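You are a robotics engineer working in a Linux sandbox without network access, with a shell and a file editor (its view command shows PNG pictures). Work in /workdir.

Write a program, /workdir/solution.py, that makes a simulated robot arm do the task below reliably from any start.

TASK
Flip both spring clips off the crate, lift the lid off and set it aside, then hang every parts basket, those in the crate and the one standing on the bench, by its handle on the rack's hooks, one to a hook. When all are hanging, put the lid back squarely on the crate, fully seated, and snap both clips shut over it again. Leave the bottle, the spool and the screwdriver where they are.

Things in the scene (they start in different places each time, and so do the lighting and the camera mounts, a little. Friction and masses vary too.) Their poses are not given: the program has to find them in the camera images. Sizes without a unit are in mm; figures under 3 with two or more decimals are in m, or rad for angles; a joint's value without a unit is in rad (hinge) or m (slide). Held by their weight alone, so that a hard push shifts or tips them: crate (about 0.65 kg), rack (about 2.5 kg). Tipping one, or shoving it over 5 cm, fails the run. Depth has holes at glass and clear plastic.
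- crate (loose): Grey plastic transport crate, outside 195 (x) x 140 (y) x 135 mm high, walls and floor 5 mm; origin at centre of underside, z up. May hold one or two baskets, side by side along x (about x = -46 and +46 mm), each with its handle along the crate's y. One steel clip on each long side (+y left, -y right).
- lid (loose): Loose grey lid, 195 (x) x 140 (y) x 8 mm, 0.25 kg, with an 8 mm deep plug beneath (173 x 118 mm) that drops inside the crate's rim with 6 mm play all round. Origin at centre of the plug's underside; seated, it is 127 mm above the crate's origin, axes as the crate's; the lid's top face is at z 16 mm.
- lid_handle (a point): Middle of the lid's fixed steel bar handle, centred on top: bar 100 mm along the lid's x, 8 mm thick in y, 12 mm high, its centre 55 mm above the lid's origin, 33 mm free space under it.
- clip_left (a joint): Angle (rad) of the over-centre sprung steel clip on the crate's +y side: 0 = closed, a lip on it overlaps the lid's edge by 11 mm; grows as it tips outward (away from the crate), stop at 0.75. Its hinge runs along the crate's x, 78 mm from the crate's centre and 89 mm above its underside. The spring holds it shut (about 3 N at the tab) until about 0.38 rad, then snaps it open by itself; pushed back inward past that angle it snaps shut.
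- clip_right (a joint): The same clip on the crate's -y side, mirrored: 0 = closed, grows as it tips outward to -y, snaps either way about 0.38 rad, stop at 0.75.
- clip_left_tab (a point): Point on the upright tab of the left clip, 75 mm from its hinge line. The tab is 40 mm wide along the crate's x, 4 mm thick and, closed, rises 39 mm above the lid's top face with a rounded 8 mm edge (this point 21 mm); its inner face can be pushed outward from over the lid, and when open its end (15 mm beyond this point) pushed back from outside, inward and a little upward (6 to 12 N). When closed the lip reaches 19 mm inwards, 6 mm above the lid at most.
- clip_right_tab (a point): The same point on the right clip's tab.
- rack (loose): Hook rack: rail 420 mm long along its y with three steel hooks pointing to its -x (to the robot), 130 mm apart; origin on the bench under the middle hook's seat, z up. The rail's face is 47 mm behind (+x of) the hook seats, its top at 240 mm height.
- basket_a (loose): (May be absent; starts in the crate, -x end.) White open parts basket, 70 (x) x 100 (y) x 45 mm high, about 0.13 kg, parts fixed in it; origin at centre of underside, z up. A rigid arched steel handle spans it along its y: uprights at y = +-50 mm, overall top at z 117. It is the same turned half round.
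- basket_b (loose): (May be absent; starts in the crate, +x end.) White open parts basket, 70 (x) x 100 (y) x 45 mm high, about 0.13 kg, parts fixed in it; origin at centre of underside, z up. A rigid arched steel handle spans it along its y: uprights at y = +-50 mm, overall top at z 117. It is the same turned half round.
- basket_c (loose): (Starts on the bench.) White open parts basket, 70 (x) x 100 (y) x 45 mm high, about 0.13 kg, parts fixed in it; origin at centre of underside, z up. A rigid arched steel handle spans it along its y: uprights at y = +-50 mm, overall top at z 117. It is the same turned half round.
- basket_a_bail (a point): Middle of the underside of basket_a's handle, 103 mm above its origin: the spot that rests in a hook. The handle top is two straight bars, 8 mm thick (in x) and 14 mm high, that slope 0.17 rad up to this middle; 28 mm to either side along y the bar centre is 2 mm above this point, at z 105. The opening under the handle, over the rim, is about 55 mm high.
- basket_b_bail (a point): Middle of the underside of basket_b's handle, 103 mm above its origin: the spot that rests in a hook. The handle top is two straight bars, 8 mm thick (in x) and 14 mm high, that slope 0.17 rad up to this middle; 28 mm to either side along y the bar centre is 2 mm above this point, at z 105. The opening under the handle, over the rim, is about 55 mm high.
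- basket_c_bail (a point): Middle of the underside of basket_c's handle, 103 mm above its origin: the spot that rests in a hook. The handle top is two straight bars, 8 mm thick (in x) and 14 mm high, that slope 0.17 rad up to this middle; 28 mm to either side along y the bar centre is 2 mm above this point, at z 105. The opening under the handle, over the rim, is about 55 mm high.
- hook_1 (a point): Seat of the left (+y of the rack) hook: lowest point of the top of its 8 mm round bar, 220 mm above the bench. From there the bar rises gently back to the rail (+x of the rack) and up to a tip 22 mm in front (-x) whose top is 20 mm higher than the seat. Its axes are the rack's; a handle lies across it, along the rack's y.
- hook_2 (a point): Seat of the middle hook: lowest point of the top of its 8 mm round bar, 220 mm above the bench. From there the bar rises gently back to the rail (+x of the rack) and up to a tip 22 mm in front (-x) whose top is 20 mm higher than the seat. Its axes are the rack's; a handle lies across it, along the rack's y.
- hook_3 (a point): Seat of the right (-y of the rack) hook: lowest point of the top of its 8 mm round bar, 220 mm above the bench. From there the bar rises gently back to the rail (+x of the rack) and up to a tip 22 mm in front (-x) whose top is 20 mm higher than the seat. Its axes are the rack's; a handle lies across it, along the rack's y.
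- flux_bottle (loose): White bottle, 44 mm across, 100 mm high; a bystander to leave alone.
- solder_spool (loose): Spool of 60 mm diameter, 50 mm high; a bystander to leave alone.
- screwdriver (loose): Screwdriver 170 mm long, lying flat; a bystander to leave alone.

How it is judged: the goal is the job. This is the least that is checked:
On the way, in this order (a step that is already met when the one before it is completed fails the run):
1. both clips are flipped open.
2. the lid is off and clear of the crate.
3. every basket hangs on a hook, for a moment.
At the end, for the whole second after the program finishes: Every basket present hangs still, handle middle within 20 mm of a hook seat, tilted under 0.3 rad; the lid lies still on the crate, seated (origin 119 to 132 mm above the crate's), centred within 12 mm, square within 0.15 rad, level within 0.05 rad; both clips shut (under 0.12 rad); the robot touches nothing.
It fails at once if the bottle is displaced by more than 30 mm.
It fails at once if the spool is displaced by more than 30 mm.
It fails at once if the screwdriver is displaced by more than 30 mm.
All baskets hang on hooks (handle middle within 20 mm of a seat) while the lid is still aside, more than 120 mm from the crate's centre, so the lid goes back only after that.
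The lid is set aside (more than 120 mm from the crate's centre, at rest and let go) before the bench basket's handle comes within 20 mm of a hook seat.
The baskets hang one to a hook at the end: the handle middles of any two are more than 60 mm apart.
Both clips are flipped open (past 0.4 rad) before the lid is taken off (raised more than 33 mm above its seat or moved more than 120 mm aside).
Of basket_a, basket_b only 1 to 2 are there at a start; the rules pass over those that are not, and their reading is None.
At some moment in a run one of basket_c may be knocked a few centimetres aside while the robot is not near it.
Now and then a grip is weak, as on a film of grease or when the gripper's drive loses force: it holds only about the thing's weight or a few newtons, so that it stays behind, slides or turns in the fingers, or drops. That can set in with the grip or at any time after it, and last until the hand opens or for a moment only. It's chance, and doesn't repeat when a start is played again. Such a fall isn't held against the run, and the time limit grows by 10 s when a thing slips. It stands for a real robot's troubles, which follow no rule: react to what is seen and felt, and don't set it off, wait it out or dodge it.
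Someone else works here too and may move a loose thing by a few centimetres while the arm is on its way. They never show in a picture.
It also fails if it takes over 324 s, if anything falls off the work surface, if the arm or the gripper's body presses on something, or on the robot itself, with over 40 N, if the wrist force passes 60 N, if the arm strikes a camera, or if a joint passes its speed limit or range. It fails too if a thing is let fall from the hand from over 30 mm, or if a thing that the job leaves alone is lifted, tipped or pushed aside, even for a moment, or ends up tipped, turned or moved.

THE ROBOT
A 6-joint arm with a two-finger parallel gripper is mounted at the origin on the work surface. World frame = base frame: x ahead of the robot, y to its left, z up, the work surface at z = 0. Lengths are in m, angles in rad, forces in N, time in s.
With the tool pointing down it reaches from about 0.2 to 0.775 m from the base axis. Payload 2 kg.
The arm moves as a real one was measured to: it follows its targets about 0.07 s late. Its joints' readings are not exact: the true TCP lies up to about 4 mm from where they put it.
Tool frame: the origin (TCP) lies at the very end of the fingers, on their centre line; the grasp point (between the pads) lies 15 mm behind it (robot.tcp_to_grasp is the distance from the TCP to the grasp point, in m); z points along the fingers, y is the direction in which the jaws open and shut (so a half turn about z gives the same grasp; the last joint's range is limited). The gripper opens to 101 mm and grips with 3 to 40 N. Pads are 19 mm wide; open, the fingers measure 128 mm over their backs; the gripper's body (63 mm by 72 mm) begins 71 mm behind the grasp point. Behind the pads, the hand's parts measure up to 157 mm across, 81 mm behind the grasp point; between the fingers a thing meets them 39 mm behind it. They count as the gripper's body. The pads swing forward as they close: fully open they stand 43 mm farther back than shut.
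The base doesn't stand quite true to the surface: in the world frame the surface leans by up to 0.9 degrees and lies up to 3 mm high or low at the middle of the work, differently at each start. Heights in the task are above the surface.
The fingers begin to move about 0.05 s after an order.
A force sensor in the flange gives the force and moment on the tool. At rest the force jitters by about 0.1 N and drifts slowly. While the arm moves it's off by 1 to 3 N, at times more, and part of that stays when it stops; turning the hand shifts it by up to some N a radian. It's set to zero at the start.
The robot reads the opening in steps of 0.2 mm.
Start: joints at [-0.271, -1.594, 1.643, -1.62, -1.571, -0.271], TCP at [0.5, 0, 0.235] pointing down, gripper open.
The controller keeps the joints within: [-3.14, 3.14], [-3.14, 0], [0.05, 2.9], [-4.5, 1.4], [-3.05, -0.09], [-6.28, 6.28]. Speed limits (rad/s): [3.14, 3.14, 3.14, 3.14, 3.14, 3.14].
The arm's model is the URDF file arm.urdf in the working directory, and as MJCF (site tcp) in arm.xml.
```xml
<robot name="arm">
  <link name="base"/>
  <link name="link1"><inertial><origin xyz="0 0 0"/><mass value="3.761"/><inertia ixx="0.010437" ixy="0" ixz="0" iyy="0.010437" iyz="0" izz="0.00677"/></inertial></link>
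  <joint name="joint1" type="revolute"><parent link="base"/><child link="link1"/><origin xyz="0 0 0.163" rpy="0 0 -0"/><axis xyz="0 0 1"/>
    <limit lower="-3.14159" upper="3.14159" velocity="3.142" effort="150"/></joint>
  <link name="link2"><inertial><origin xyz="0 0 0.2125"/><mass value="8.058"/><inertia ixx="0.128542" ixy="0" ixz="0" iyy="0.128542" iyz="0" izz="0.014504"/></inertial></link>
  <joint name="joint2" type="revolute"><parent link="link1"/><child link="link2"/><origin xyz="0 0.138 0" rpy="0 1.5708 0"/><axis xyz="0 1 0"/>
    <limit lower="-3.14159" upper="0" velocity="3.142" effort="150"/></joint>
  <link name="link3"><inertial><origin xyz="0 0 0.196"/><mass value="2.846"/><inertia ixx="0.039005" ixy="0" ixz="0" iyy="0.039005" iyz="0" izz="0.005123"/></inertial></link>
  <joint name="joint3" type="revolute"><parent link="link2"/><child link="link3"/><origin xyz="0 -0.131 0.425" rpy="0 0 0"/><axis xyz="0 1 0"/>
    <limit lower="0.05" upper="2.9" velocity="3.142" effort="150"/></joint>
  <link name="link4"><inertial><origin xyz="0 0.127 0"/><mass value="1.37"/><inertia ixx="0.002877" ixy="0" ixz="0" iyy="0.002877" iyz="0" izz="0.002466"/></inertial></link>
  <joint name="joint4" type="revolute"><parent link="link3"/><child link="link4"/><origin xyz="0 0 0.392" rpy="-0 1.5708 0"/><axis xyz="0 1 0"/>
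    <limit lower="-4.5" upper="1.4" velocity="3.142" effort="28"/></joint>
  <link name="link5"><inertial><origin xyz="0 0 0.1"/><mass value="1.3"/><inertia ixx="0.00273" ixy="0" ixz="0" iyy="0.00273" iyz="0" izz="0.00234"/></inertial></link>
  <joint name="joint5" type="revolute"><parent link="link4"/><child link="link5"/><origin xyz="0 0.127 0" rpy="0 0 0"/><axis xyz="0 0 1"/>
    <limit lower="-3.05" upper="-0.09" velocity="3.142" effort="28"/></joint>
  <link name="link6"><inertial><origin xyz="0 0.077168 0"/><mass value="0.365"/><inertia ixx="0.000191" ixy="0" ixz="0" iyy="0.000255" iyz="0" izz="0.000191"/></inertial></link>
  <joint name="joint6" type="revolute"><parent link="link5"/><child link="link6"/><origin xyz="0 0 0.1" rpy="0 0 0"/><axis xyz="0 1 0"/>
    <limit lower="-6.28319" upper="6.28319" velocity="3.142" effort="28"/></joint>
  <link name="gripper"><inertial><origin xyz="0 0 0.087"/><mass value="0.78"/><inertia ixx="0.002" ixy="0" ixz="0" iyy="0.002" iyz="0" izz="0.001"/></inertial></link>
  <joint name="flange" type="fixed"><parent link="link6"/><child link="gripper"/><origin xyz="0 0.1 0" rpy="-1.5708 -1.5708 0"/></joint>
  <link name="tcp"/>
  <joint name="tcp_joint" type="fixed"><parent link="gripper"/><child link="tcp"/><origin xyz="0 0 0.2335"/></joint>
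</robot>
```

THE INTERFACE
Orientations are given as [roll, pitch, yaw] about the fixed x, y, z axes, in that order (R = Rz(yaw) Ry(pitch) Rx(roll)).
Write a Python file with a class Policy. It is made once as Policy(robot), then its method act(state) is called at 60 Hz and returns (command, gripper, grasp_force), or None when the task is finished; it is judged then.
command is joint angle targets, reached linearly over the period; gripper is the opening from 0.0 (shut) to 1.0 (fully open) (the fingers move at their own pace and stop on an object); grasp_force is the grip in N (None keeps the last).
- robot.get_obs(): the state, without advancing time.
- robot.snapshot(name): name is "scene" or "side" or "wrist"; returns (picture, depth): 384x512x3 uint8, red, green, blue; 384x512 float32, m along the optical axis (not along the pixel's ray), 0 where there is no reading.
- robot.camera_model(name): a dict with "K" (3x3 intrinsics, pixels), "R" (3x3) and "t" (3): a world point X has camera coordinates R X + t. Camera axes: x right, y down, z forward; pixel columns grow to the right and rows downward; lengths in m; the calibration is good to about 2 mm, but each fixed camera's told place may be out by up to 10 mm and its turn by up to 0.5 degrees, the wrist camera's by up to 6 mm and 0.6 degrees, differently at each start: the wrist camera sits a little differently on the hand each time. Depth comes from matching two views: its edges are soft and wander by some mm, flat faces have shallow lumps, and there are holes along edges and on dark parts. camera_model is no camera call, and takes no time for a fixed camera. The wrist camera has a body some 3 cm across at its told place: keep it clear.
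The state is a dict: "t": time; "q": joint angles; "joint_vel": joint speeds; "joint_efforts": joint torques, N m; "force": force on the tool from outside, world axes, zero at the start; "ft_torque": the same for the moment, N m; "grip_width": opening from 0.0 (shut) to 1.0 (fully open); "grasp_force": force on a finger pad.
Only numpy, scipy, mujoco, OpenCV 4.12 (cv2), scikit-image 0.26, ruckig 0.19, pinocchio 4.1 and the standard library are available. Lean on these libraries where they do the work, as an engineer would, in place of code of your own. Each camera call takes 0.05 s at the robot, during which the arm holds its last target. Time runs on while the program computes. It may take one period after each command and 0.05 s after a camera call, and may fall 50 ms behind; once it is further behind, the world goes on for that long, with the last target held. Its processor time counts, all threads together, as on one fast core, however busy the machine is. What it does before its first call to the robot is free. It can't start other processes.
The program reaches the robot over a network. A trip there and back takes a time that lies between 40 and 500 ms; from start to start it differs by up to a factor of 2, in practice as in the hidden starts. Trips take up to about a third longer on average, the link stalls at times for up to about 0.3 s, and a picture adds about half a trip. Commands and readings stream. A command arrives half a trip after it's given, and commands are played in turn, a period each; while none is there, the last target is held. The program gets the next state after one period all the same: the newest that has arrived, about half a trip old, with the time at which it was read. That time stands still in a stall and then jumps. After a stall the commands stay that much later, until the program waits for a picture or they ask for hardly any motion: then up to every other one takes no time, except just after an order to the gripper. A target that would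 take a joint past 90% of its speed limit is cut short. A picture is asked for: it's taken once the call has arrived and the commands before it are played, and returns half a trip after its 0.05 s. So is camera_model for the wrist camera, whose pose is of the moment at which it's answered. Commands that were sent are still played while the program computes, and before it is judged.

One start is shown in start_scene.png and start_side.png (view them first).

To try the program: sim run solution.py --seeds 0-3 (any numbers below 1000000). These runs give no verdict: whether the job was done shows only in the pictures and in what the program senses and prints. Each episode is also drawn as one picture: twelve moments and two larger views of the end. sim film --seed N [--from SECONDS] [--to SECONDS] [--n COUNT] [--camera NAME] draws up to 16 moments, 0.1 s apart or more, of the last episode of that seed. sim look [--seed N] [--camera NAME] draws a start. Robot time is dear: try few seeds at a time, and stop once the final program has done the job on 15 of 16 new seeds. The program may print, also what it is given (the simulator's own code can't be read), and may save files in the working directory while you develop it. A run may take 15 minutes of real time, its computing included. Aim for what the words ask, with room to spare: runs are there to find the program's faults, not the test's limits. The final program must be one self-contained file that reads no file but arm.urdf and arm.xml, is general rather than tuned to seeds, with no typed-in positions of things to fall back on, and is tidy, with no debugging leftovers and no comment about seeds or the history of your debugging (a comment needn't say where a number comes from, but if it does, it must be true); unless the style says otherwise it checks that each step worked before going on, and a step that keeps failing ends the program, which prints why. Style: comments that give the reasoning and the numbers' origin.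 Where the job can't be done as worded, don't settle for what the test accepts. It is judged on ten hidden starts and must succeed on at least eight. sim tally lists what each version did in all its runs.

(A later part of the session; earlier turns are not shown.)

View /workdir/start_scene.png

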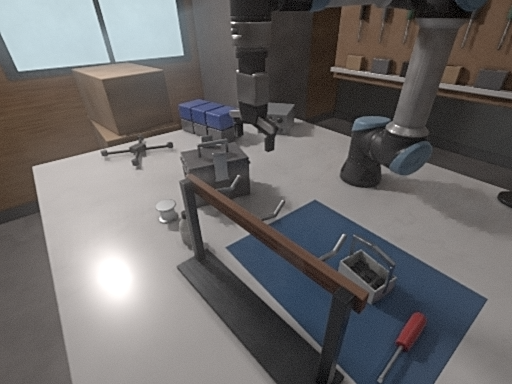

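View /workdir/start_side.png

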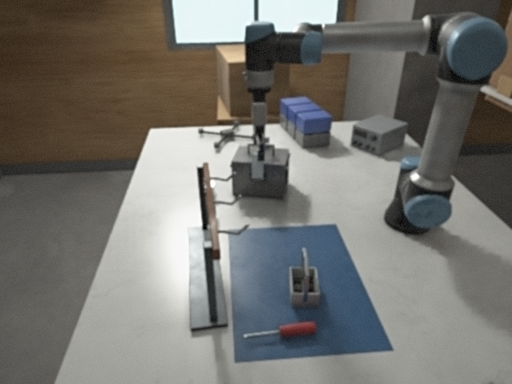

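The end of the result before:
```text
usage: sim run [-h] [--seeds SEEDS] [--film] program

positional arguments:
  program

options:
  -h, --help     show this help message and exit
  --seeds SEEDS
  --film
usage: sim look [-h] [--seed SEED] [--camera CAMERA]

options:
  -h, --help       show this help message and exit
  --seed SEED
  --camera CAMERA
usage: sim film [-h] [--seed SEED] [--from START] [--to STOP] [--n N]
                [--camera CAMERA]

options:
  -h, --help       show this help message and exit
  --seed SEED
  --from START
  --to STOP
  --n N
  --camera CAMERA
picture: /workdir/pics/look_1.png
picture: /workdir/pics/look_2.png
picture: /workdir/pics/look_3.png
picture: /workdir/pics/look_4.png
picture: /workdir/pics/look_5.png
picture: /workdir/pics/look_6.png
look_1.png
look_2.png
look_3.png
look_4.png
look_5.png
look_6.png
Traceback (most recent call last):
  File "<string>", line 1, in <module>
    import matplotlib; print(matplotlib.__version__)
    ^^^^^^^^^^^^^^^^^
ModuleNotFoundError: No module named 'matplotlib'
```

```bash
cd /workdir; python -c "
import cv2,numpy as np
ims=[cv2.imread(f'pics/look_{i}.png') for i in range(1,7)]
print(ims[0].shape)
cv2.imwrite('pics/m.png',np.vstack([np.hstack(ims[i:i+2]) for i in (0,2,4)]))"; sim look --seed 1 --camera wrist
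```

View /workdir/pics/m.png

```text
(384, 512, 3)
picture: /workdir/pics/look_7.png
```

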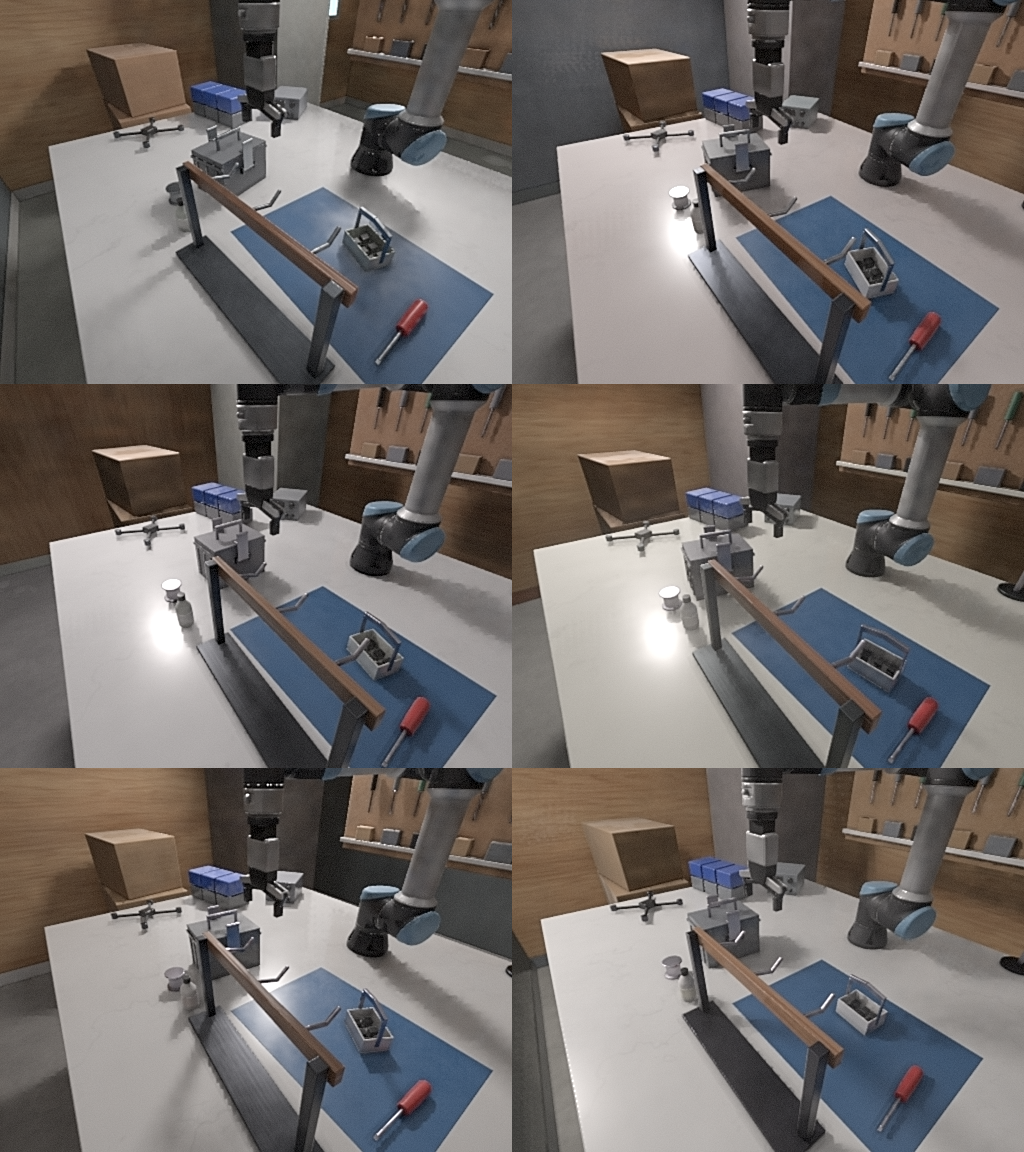

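```bash
cd /workdir; mkdir -p dev data; cat > dev/probe0.py <<'E'
import numpy as np, pickle, time
class Policy:
    def __init__(s, robot):
        s.r=robot; print([a for a in dir(robot) if not a.startswith('_')], robot.tcp_to_grasp)
    def act(s, st):
        print(st)
        d={}
        for n in ('scene','side','wrist'):
            d[n]=(s.r.snapshot(n), s.r.camera_model(n)); print(n,d[n][1], s.r.get_obs()['t'])
        d['st']=st
        pickle.dump(d,open('/workdir/data/p0.pkl','wb'))
        return None
E
sim run dev/probe0.py --seeds 1
```

View /workdir/pics/look_7.png

```text
seed 1: ran (2.63 s)
  peaks (forces smoothed over 0.04 s; joint_speed as a share of its limit): {'wrist_N': 0.03, 'joint_speed': 0.0}
  printed:
    ['IKError', 'camera_model', 'get_obs', 'snapshot', 'tcp_to_grasp'] 0.015
    {'t': 0.0, 'q': array([-0.271296, -1.593888,  1.6434  , -1.620324, -1.570788, -0.271284]), 'joint_vel': array([-0.00018627,  0.00025055, -0.00094511, -0.00055926,  0.00135363,
            0.00114672]), 'joint_efforts': array([-9.65211416e-02, -2.11828526e+01, -2.25374130e+01, -2.42113939e+00,
            9.95935930e-03,  4.48882874e-03]), 'force': array([0., 0., 0.]), 'ft_torque': array([0.00673941, 0.00449268, 0.00253948]), 'grasp_force': 0.0, 'grip_width': 0.999404761904762}
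    scene {'K': array([[271.82282248,   0.        , 260.84188148],
           [  0.        , 271.82282248, 191.78476702],
           [  0.        ,   0.        ,   1.        ]]), 'R': array([[-0.81630019,  0.57757652, -0.00770487],
           [ 0.34408473,  0.47550118, -0.80963222],
           [-0.46396089, -0.66355406, -0.58688696]]), 't': array([ 0.41488913, -0.10156354,  1.01669827])} 0.2583
    side {'K': array([[394.26314913,   0.        , 251.33947031],
           [  0.        , 394.26314913, 195.73316358],
           [  0.        ,   0.        ,   1.        ]]), 'R': array([[-0.99383736,  0.11023045,  0.01168515],
           [ 0.04710229,  0.51538027, -0.85566614],
           [-0.10034276, -0.84984259, -0.51739628]]), 't': array([0.49270757, 0.0858162 , 1.31610108])} 0.6583
    wrist {'K': array([[394.26143369,   0.        , 255.29300348],
           [  0.        , 394.26143369, 192.01034373],
           [  0.        ,   0.        ,   1.        ]]), 'R': array([[ 3.06203949e-04, -9.99999946e-01, -1.18495562e-04],
           [-9.07288458e-01, -3.27643739e-04,  4.20508676e-01],
           [-4.20508692e-01, -2.12517615e-05, -9.07288509e-01]]), 't': array([-0.01406764,  0.36907112,  0.62156531])} 1.225
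1 run
```

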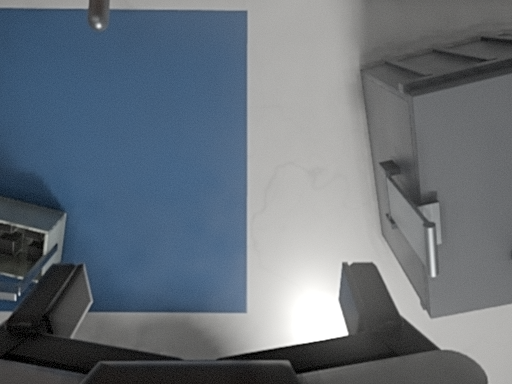

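```bash
cd /workdir; cat > dev/vis.py <<'E'
import numpy as np, cv2, pickle
def cloud(depth, cam):
    K,R,t=cam['K'],cam['R'],cam['t']
    v,u=np.nonzero(depth>0); z=depth[v,u]
    P=np.stack([(u-K[0,2])/K[0,0]*z,(v-K[1,2])/K[1,1]*z,z],1)
    return (P-t)@R,(v,u)
def dcol(d,lo=None,hi=None):
    m=d>0; lo=lo or np.percentile(d[m],1); hi=hi or np.percentile(d[m],99)
    c=cv2.applyColorMap(np.clip((d-lo)/(hi-lo)*255,0,255).astype(np.uint8),cv2.COLORMAP_TURBO); c[~m]=0; return c
def ortho(P,ax,lo,hi,res,col=None,cr=(0,.26),grid=.1):
    a,b=ax; c=3-a-b
    W=int((hi[0]-lo[0])/res);H=int((hi[1]-lo[1])/res)
    im=np.zeros((H,W,3),np.uint8)
    o=np.argsort(P[:,c]);P=P[o]
    i=((P[:,a]-lo[0])/res).astype(int);j=((hi[1]-P[:,b])/res).astype(int)
    m=(i>=0)&(i<W)&(j>=0)&(j<H)
    cc=cv2.applyColorMap(np.clip((P[:,c]-cr[0])/(cr[1]-cr[0])*255,0,255).astype(np.uint8)[:,None],cv2.COLORMAP_TURBO)[:,0] if col is None else col[o]
    for g in np.arange(np.ceil(lo[0]/grid)*grid,hi[0],grid):
        x=int((g-lo[0])/res); cv2.line(im,(x,0),(x,H),(60,60,60)); cv2.putText(im,'%.2f'%g,(x,10),0,.35,(255,255,255))
    for g in np.arange(np.ceil(lo[1]/grid)*grid,hi[1],grid):
        y=int((hi[1]-g)/res); cv2.line(im,(0,y),(W,y),(60,60,60)); cv2.putText(im,'%.2f'%g,(0,y),0,.35,(255,255,255))
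    im[j[m],i[m]]=cc[m]
    return im
E
python - <<'E'
import sys; sys.path.insert(0,'dev')
from vis import *
d=pickle.load(open('data/p0.pkl','rb'))
top=[];dd=[]
for n in ('scene','side','wrist'):
    (rgb,dep),cam=d[n]
    print(n,-cam['R'].T@cam['t'])
    P,_=cloud(dep,cam); P=P[(P[:,2]<.3)&(P[:,2]>-.05)]
    top.append(ortho(P,(0,1),(0,-.8),(1.024,.7),.002)); dd.append(dcol(dep,None,min(1.8,dep.max())))
cv2.imwrite('pics/m.png',np.vstack([np.hstack(dd),np.hstack(top)]))
import mujoco
m=mujoco.MjModel.from_xml_path('arm.xml');D=mujoco.MjData(m);D.qpos[:]=d['st']['q'];mujoco.mj_kinematics(m,D)
R=D.site_xmat[0].reshape(3,3);p=D.site_xpos[0];print(R,p)
cam=d['wrist'][1];print(R.T@(-cam['R'].T@cam['t']-p),R.T@cam['R'].T)
E
```

View /workdir/pics/m.png

```text
scene [0.84532877 0.48329762 0.51765451]
side [0.61769027 1.01993939 0.74861846]
wrist [ 0.59623189 -0.01393351  0.40873978]
[[ 1.00000000e+00 -8.32676820e-06  1.02536235e-05]
 [-8.32678992e-06 -1.00000000e+00  2.11761564e-06]
 [ 1.02536058e-05 -2.11770102e-06 -1.00000000e+00]] [5.00002033e-01 1.17042766e-05 2.34985350e-01]
[ 0.09623176  0.01394404 -0.17375348] [[ 3.14529524e-04 -9.07284143e-01 -4.20517995e-01]
 [ 9.99999944e-01  3.34308008e-04  2.66746057e-05]
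 [ 1.16381086e-04 -4.20517980e-01  9.07284198e-01]]
```

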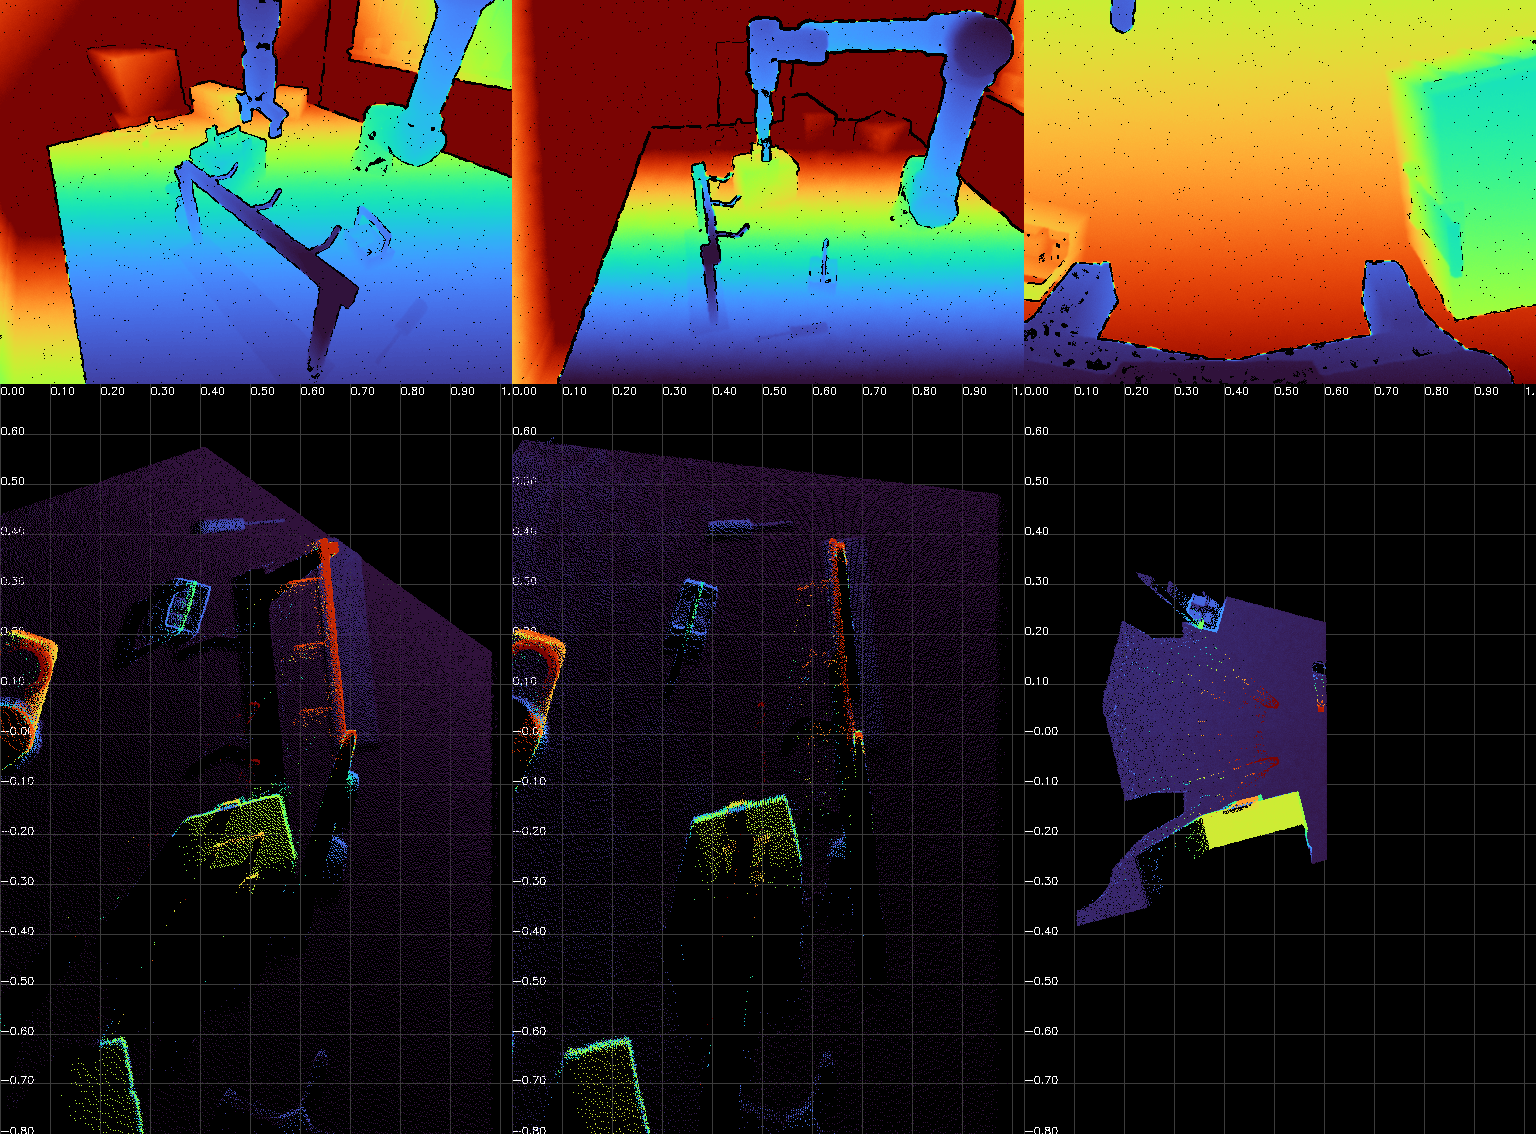

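```bash
cd /workdir; cat > dev/probe1.py <<'E'
import numpy as np, pickle, time, mujoco
from scipy.spatial.transform import Rotation as Rot
M=mujoco.MjModel.from_xml_path('arm.xml');D=mujoco.MjData(M)
def fk(q):
    D.qpos[:]=q;mujoco.mj_kinematics(M,D);return D.site_xpos[0].copy(),D.site_xmat[0].reshape(3,3).copy()
def ik(p,R,q):
    q=q.copy();J=np.zeros((6,6))
    for i in range(30):
        a,B=fk(q);e=np.r_[p-a,Rot.from_matrix(R@B.T).as_rotvec()]
        if abs(e).max()<1e-6:break
        mujoco.mj_comPos(M,D);mujoco.mj_jacSite(M,D,J[:3],J[3:],0);q+=np.linalg.solve(J,e)
    return q
def down(y,tilt=0): return Rot.from_euler('z',y).as_matrix()@np.diag([1.,-1,-1])@Rot.from_euler('y',tilt).as_matrix()
class Policy:
    def __init__(s, robot):
        s.r=robot;s.g=None;s.grip=1.;s.log=[];s.shots=[];s.yaw=0;s.tilt=0
    def act(s, st):
        s.st=st
        if s.g is None: s.q=np.array(st['q']);s.g=s.main()
        try: next(s.g)
        except StopIteration:
            pickle.dump((s.shots,s.log),open('/workdir/data/p1.pkl','wb'));return None
        s.log.append((st,s.q.copy(),s.grip))
        return s.q,s.grip,20
    def move(s,p,yaw,tilt=0,v=.25):
        a,_=fk(s.q);p=np.array(p);T=max(.5,1.875*np.linalg.norm(p-a)/v/1.5,abs(yaw-s.yaw)*1.0,abs(tilt-s.tilt)*2);n=int(T*60)
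        for i in range(1,n+1):
            u=i/n;u=u**3*(10-15*u+6*u*u)
            s.q=ik(a+(p-a)*u,down(s.yaw+(yaw-s.yaw)*u,s.tilt+(tilt-s.tilt)*u),s.q);yield
        s.yaw=yaw;s.tilt=tilt
    def wait(s,T):
        for i in range(int(T*60)):yield
    def shot(s,*names):
        yield from s.wait(.3)
        for n in names:
            im=s.r.snapshot(n);c=s.r.camera_model(n);st=s.r.get_obs()
            s.shots.append(dict(n=n,rgb=im[0],d=im[1],cam=c,st=st,q=s.q.copy()))
    def main(s):
        yield from s.shot('wrist')
        yield from s.move([.5,0,.33],0)
        for g in (.6,.3,.08,0):
            s.grip=g;yield from s.wait(1.2);yield from s.shot('wrist','scene')
        s.grip=1
        yield from s.move([.42,-.21,.30],.25);yield from s.shot('wrist')
        yield from s.move([.46,-.25,.26],.25+np.pi/2);yield from s.shot('wrist')
        yield from s.move([.47,-.17,.26],.25-np.pi/2);yield from s.shot('wrist')
        yield from s.move([.46,-.21,.23],.25);yield from s.shot('wrist')
        yield from s.move([.35,-.35,.36],0);yield from s.shot('wrist','scene','side')
        yield from s.move([.5,.18,.36],0,.3);yield from s.shot('wrist')
        yield from s.move([.58,.16,.34],np.pi/2+.1);yield from s.shot('wrist')
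        yield from s.move([.58,.2,.34],-np.pi/2+.1);yield from s.shot('wrist')
        yield from s.move([.37,.28,.30],-np.pi/2-.3);yield from s.shot('wrist')
        yield from s.move([.37,.28,.18],-np.pi/2-.3);yield from s.shot('wrist')
        yield from s.move([.36,.23,.18],np.pi/2-.3);yield from s.shot('wrist')
E
sim run dev/probe1.py --seeds 1; python - <<'E'
import sys; sys.path.insert(0,'dev')
from vis import *
from probe1 import fk,Rot
S,L=pickle.load(open('data/p1.pkl','rb'))
W=[s for s in S if s['n']=='wrist']
np.set_printoptions(precision=4,suppress=True,linewidth=150)
for s in W:
    p,R=fk(s['st']['q']);c=s['cam'];print(R.T@(-c['R'].T@c['t']-p),Rot.from_matrix(R.T@c['R'].T).as_rotvec(),(p-fk(s['q'])[0])*1e3,s['st']['grip_width'],s['st']['force'],s['st']['t'])
ims=[s['rgb'][...,::-1] for s in W]
cv2.imwrite('pics/m.png',np.vstack([np.hstack(ims[i:i+4]) for i in range(0,16,4)]))
ims=[dcol(s['d']) for s in W]
cv2.imwrite('pics/m2.png',np.vstack([np.hstack(ims[i:i+4]) for i in range(0,16,4)]))
E
```

View /workdir/pics/m.png

View /workdir/pics/m2.png

```text
seed 1: ran (44.15 s, 0.1 s of it while the program computed)
  peaks (forces smoothed over 0.04 s; joint_speed as a share of its limit): {'wrist_N': 2.26, 'joint_speed': 0.62}; upsets: ['basket_c knocked at 35.0 s']
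seed 1 drawn, picture: /workdir/pics/film_2_1.png
1 run
[ 0.0962  0.0139 -0.1738] [-0.3403 -0.3403  1.5436] [-0.0236  0.0024 -0.0177] 0.999404761904762 [-0.0525  0.0695  0.0186] 0.7833
[ 0.0962  0.0139 -0.1738] [-0.3403 -0.3404  1.5435] [ 0.0101 -0.0127 -0.0031] 0.5996428571428571 [ 0.2181  0.824  -0.314 ] 3.375
[ 0.0962  0.014  -0.1738] [-0.3403 -0.3404  1.5436] [ 0.0112  0.0253 -0.002 ] 0.29982142857142857 [ 0.1515  0.8301 -0.3157] 5.8333
[ 0.0962  0.0139 -0.1738] [-0.3403 -0.3404  1.5435] [-0.0086  0.0045 -0.0079] 0.08038690476190477 [ 0.2098  1.0679 -0.0818] 8.3083
[ 0.0962  0.0139 -0.1738] [-0.3403 -0.3404  1.5436] [-0.0076 -0.0018 -0.0218] -0.0 [ 0.2104  0.7808 -0.3188] 10.775
[ 0.0962  0.014  -0.1737] [-0.3403 -0.3405  1.5436] [0.0181 0.0186 0.0102] 0.999404761904762 [0.8332 2.0368 0.736 ] 13.1833
[ 0.0962  0.0139 -0.1737] [-0.3403 -0.3404  1.5435] [0.0039 0.0023 0.0046] 0.999404761904762 [-0.0917  6.1901  0.1503] 15.6667
[ 0.0962  0.0139 -0.1737] [-0.3404 -0.3405  1.5435] [-0.0103 -0.0396  0.0046] 0.999404761904762 [-4.5312 -1.1178  0.3178] 19.6917
[ 0.0962  0.0139 -0.1738] [-0.3403 -0.3404  1.5435] [-0.0126 -0.0019 -0.007 ] 0.999404761904762 [1.0428 1.6815 0.7868] 22.15
[ 0.0962  0.0139 -0.1738] [-0.3403 -0.3404  1.5435] [ 0.001  -0.0086 -0.0222] 0.999404761904762 [ 0.743   0.9472 -0.4207] 24.15
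[ 0.0962  0.0139 -0.1738] [-0.3403 -0.3404  1.5436] [-0.0055 -0.0055 -0.015 ] 0.999404761904762 [-0.4286  0.6992  0.3679] 28.525
[ 0.0962  0.0139 -0.1738] [-0.3404 -0.3404  1.5435] [ 0.0087  0.012  -0.0105] 0.999404761904762 [ 1.3922  7.7856 -0.1204] 31.0833
[ 0.0962  0.0139 -0.1737] [-0.3403 -0.3404  1.5435] [ 0.0074 -0.0004  0.0156] 0.999404761904762 [-5.4984  0.2486  0.5113] 35.125
[ 0.0962  0.0139 -0.1737] [-0.3403 -0.3404  1.5435] [-0.0061  0.003   0.0074] 0.999404761904762 [-5.2156  1.817  -0.4967] 37.1417
[ 0.0962  0.0139 -0.1738] [-0.3403 -0.3405  1.5436] [-0.0154  0.011  -0.0115] 0.999404761904762 [-5.3492  2.2797  0.1592] 38.6083
[ 0.0962  0.014  -0.1738] [-0.3404 -0.3404  1.5436] [-0.019   0.0197 -0.0164] 0.999404761904762 [1.8976 5.872  0.0543] 42.6417
```

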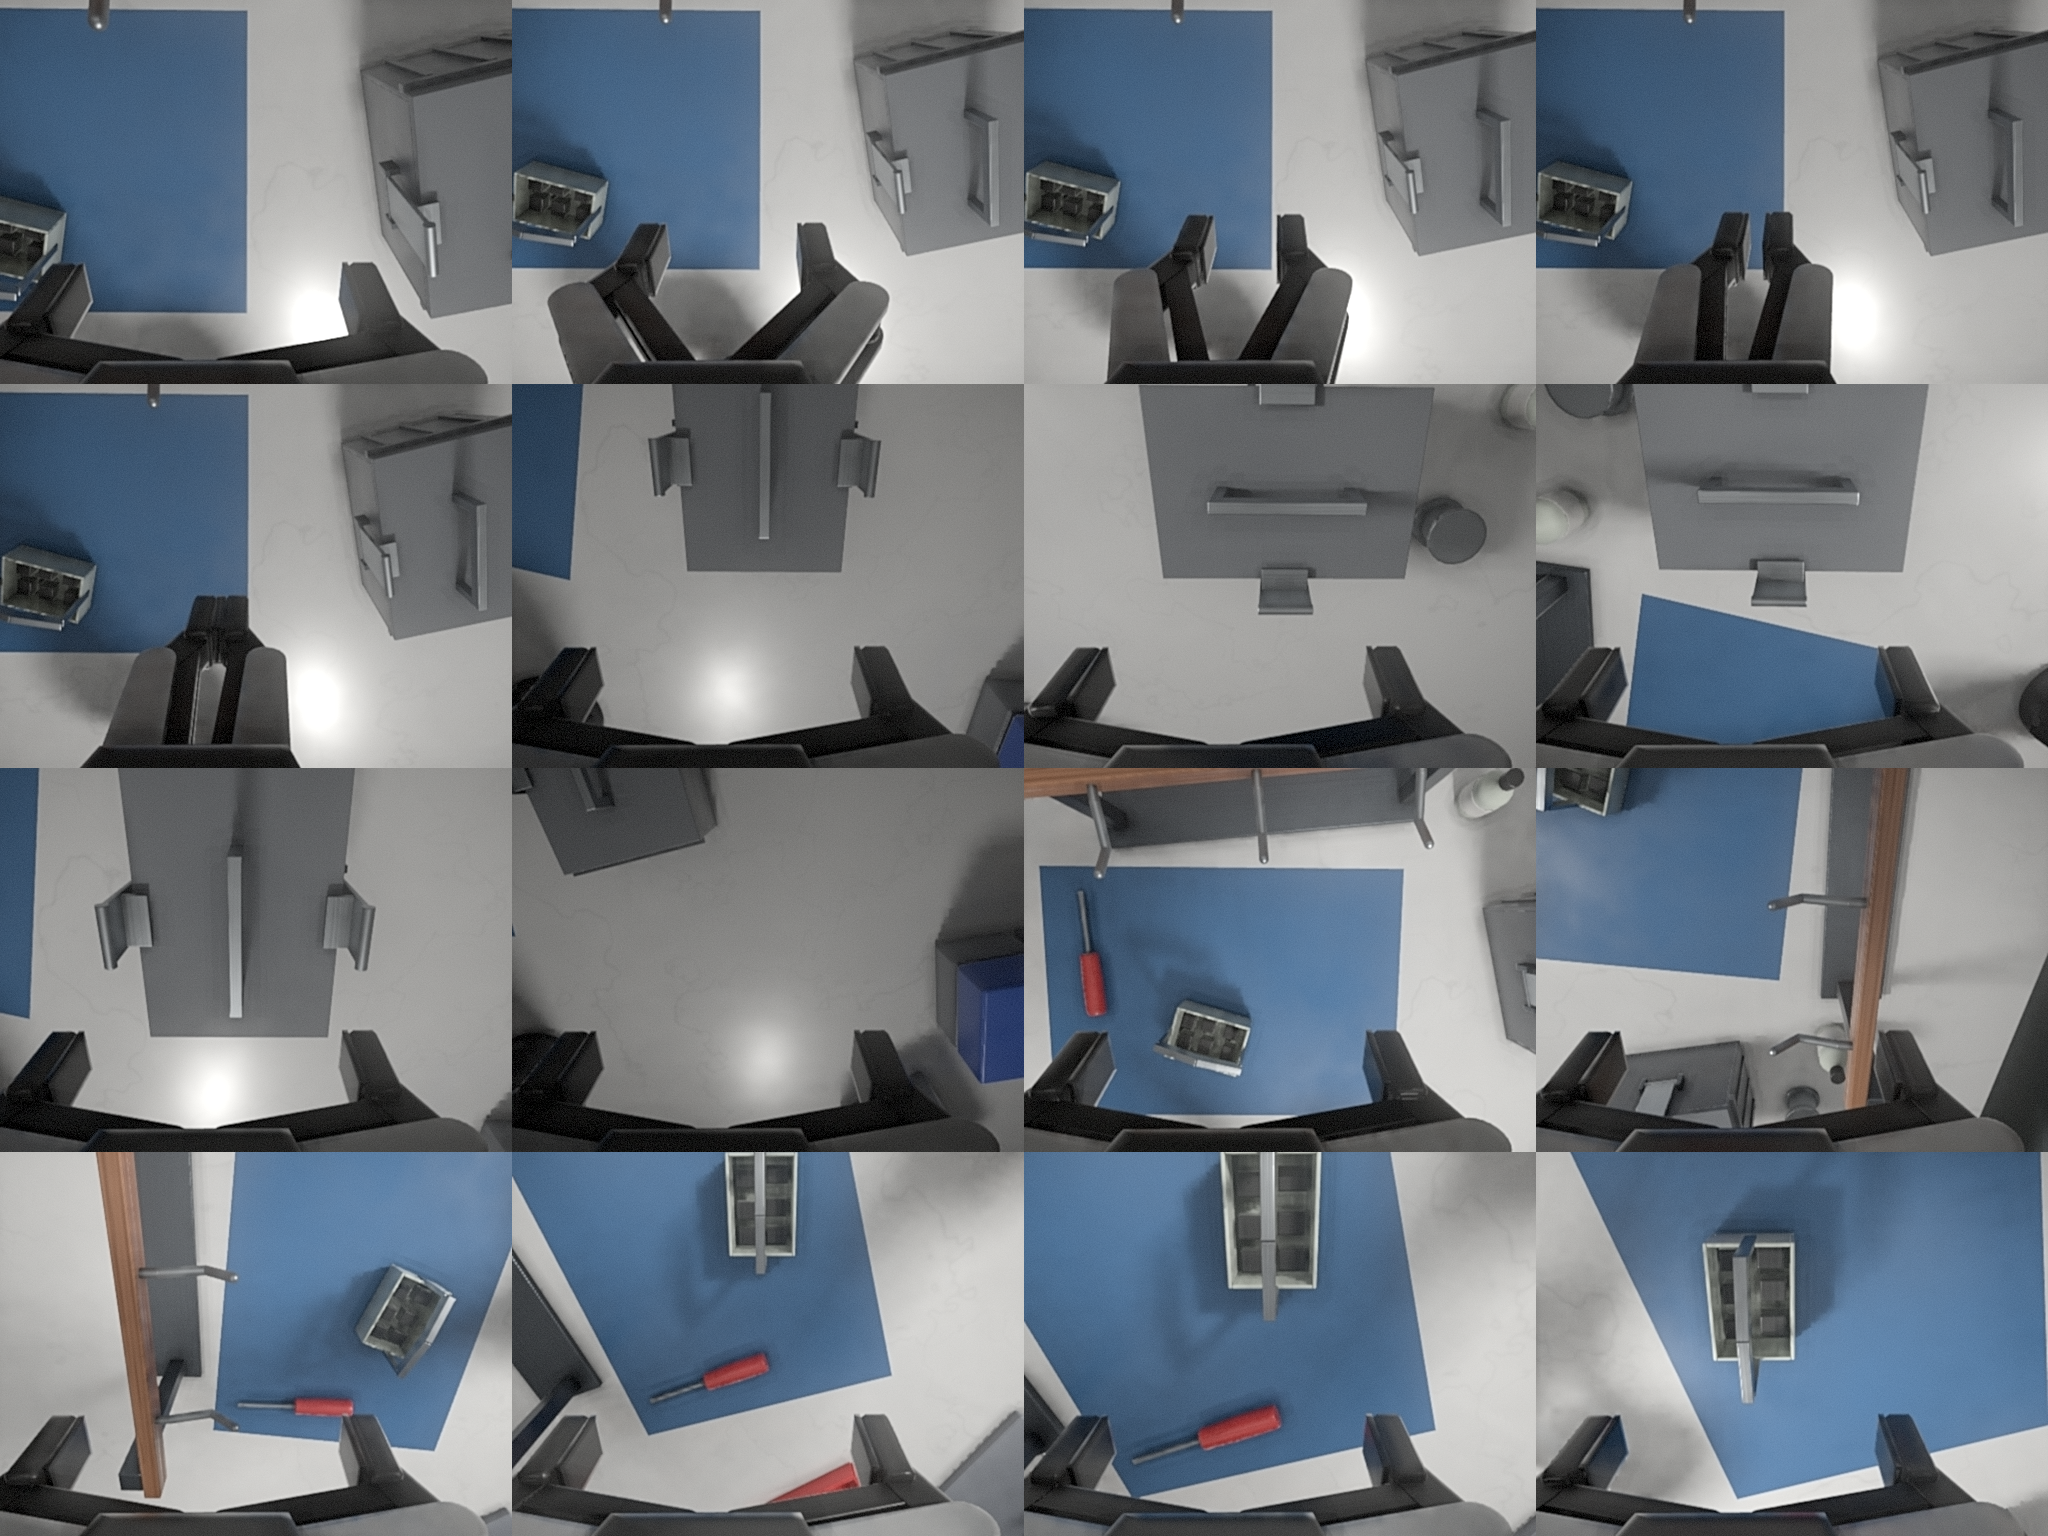

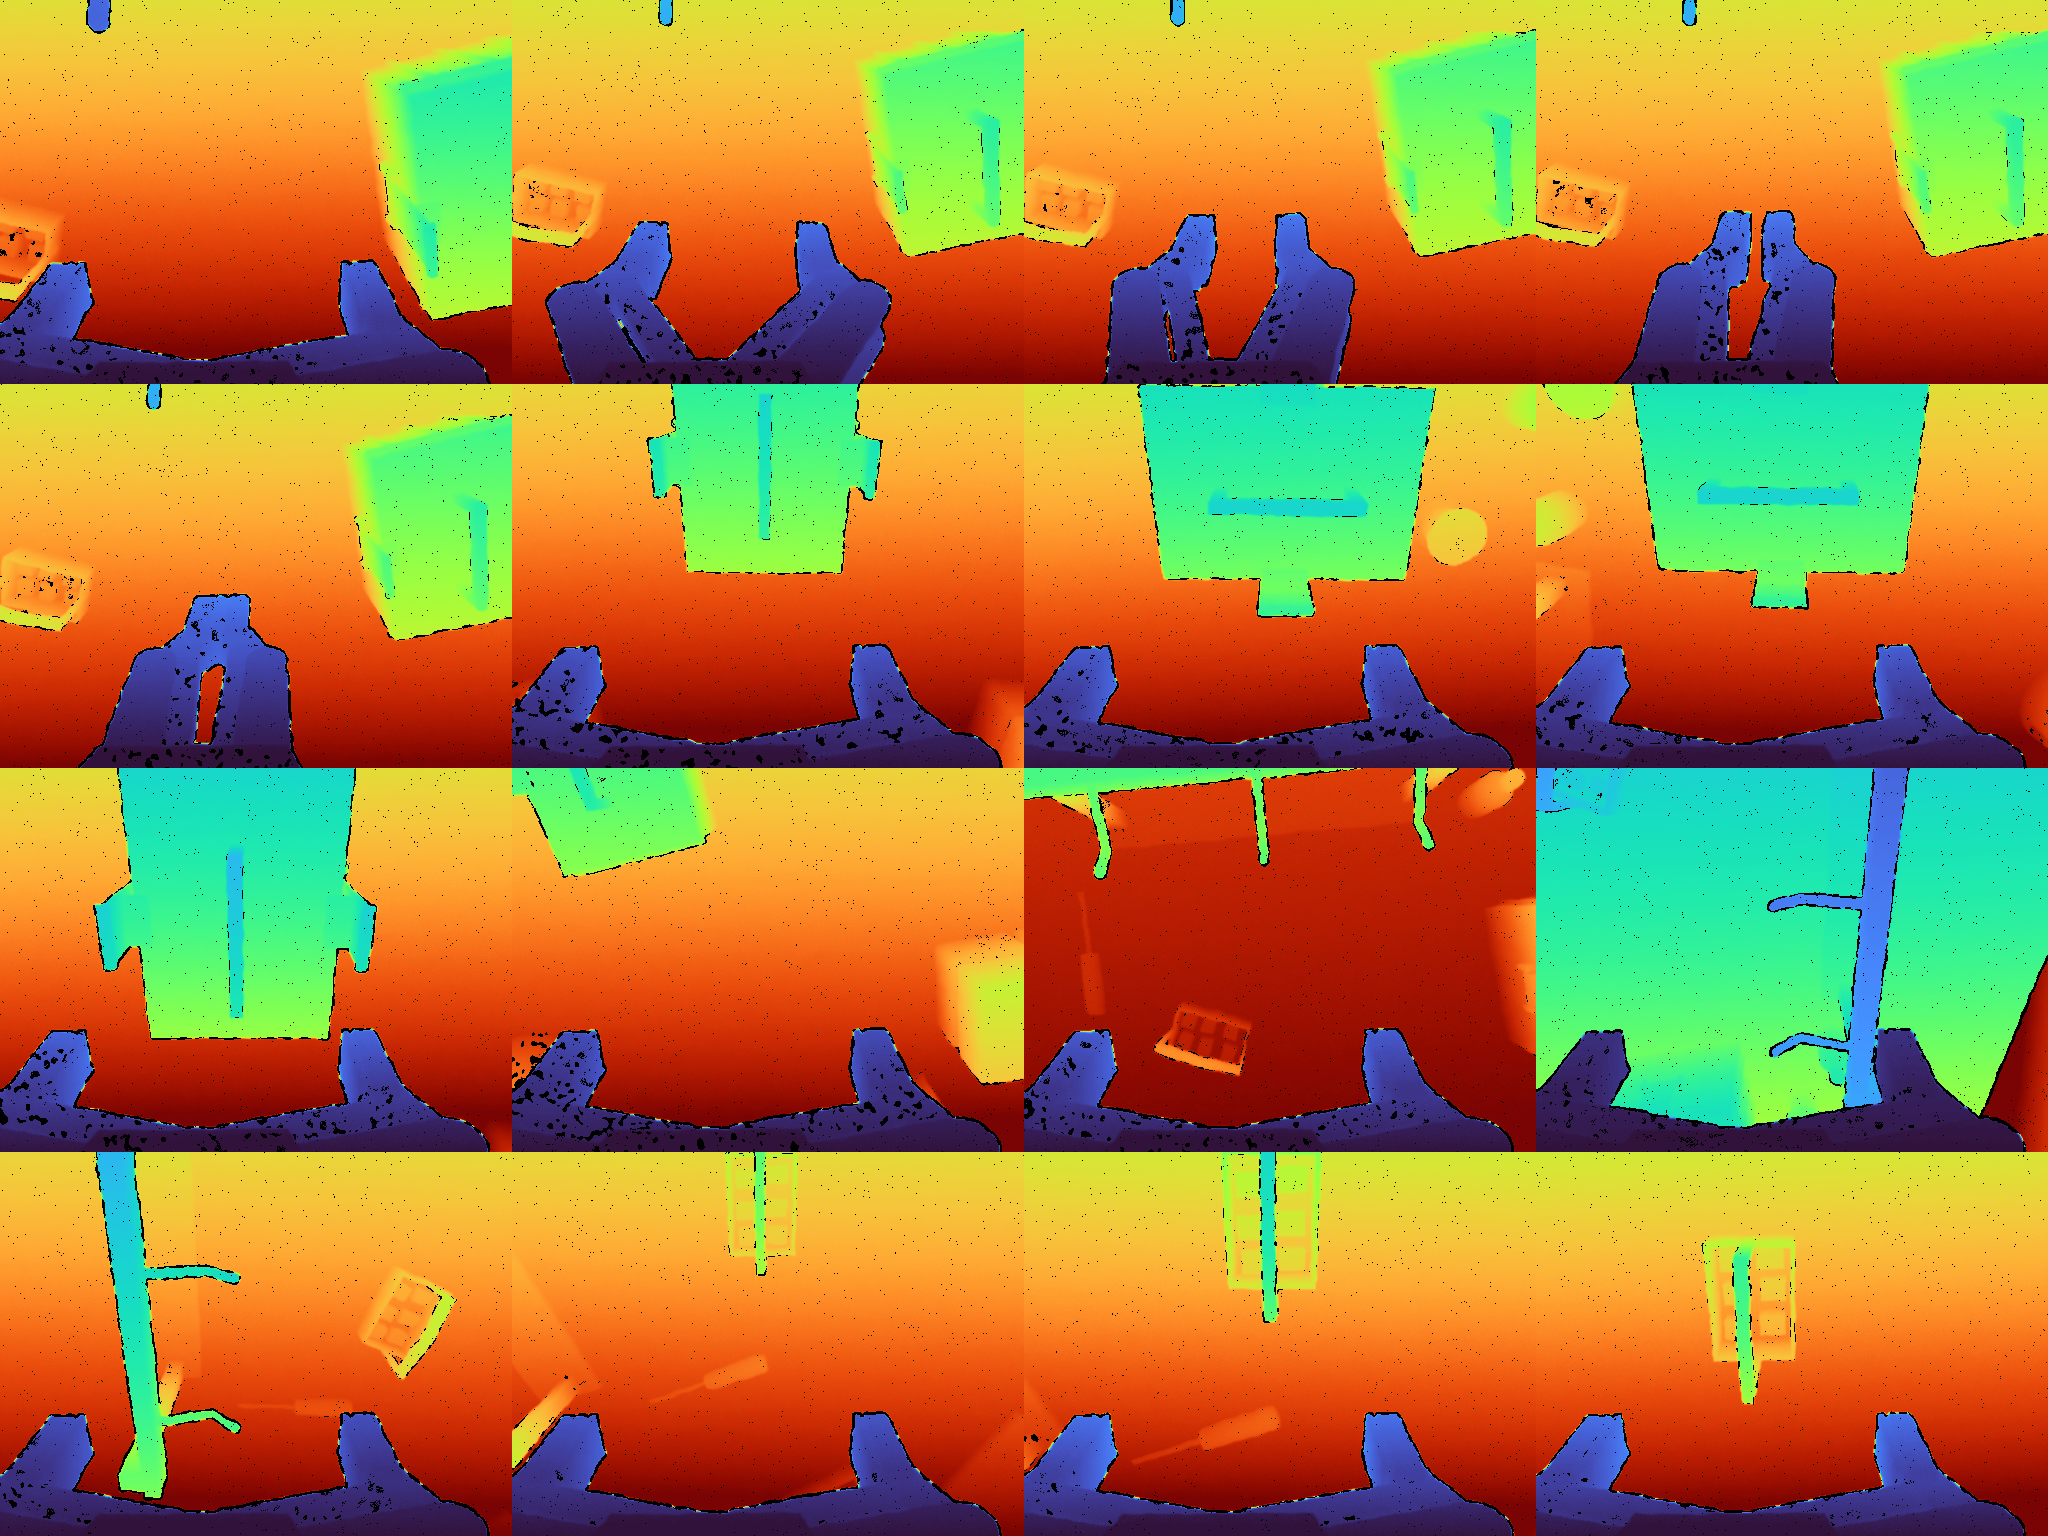

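```bash
cd /workdir; cat >> dev/vis.py <<'E'
def clean(d):
    d=d.copy(); m=d>0
    mx=cv2.dilate(d,np.ones((3,3),np.uint8)); e=np.where(m,d,9).astype(np.float32); mn=cv2.erode(e,np.ones((3,3),np.uint8))
    d[(mx-mn)>0.006+0.025*d]=0; return d
E
python - <<'E'
import sys; sys.path.insert(0,'dev')
from vis import *
from probe1 import fk,Rot
S,L=pickle.load(open('data/p1.pkl','rb'))
W=[s for s in S if s['n']=='wrist']
np.set_printoptions(precision=4,suppress=True,linewidth=150)
rows=[]
for s in [W[0],W[2],W[3],W[4]]:
    p,R=fk(s['st']['q']);P,_=cloud(clean(s['d']),s['cam']);P=(P-p)@R;P=P[(P[:,2]<.02)&(P[:,0]<.05)]
    P[:,2]*=-1
    rows.append(np.hstack([ortho(P,(1,2),(-.09,-.01),(.09,.11),.0003,cr=(-.0,.03),grid=.01),ortho(P,(0,2),(-.03,-.01),(.06,.11),.0003,cr=(-.05,.05),grid=.01)]))
cv2.imwrite('pics/m.png',np.vstack([np.hstack(rows[:2]),np.hstack(rows[2:])]))
# planes
for s in S:
    P,_=cloud(clean(s['d']),s['cam']);P=P[(abs(P[:,2])<.03)&(abs(P[:,1])<.6)&(P[:,0]>.1)&(P[:,0]<.9)]
    m=np.ones(len(P),bool)
    A=np.c_[P[:,0]-.45,P[:,1],np.ones(len(P))]
    for th in (.01,.005,.003,.003,.003):
        c=np.linalg.lstsq(A[m],P[m,2],rcond=None)[0];r=P[:,2]-A@c;m=abs(r)<th
    print(s['n'],c,r[m].std(),P[m].mean(0))
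E
```

View /workdir/pics/m.png

```text
wrist [-0.0124  0.0042  0.0049] 0.0008327043454445322 [0.4325 0.0242 0.0053]
wrist [-0.0124  0.0036  0.0051] 0.0009527254750911702 [0.4042 0.0223 0.0058]
scene [-0.0112  0.0018 -0.0041] 0.0011181077768104997 [ 0.5331  0.1667 -0.0047]
wrist [-0.0123  0.0036  0.0051] 0.0009515847949842718 [0.4002 0.0233 0.0058]
scene [-0.0111  0.0019 -0.0042] 0.0011041699981909335 [ 0.5326  0.1674 -0.0048]
wrist [-0.0121  0.0035  0.0051] 0.0009487032791707811 [0.3976 0.0238 0.0058]
scene [-0.0111  0.002  -0.0042] 0.0011074332357831464 [ 0.5328  0.1675 -0.0048]
wrist [-0.0121  0.0035  0.0051] 0.0009508770384476123 [0.3964 0.024  0.0058]
scene [-0.0111  0.002  -0.0042] 0.001105212078059782 [ 0.5325  0.1673 -0.0048]
wrist [-0.0131  0.0021  0.0054] 0.0009020160277447415 [ 0.3306 -0.2545  0.0064]
wrist [-0.0137 -0.0031  0.0044] 0.0008388761693444233 [ 0.5023 -0.366   0.0048]
wrist [-0.0083  0.0023  0.0053] 0.0008528839724722665 [ 0.3954 -0.0641  0.0056]
wrist [-0.013   0.002   0.0054] 0.0008110684158199806 [ 0.38   -0.263   0.0058]
wrist [-0.0127  0.0015  0.0058] 0.0009745741255683175 [ 0.2777 -0.3315  0.0074]
scene [-0.0112  0.002  -0.0042] 0.0011175522014965022 [ 0.5324  0.1665 -0.0048]
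side [-0.0166 -0.0024 -0.0009] 0.0014305204641006646 [ 0.4882  0.2372 -0.0021]
wrist [-0.0132  0.0068  0.0025] 0.0010100691638337948 [0.4661 0.1555 0.0034]
wrist [-0.0148 -0.0007  0.0061] 0.0009745588565736245 [0.5685 0.0744 0.0043]
wrist [-0.0087  0.0013  0.005 ] 0.0009763693461682762 [0.5193 0.2991 0.0048]
wrist [-0.008   0.0002  0.0051] 0.0009334189643734494 [0.3855 0.3564 0.0057]
wrist [-0.0075  0.0003  0.005 ] 0.0007986570722120878 [0.3641 0.3338 0.0057]
wrist [-0.0143  0.0006  0.0041] 0.0007854786819941081 [0.3715 0.1754 0.0053]
```

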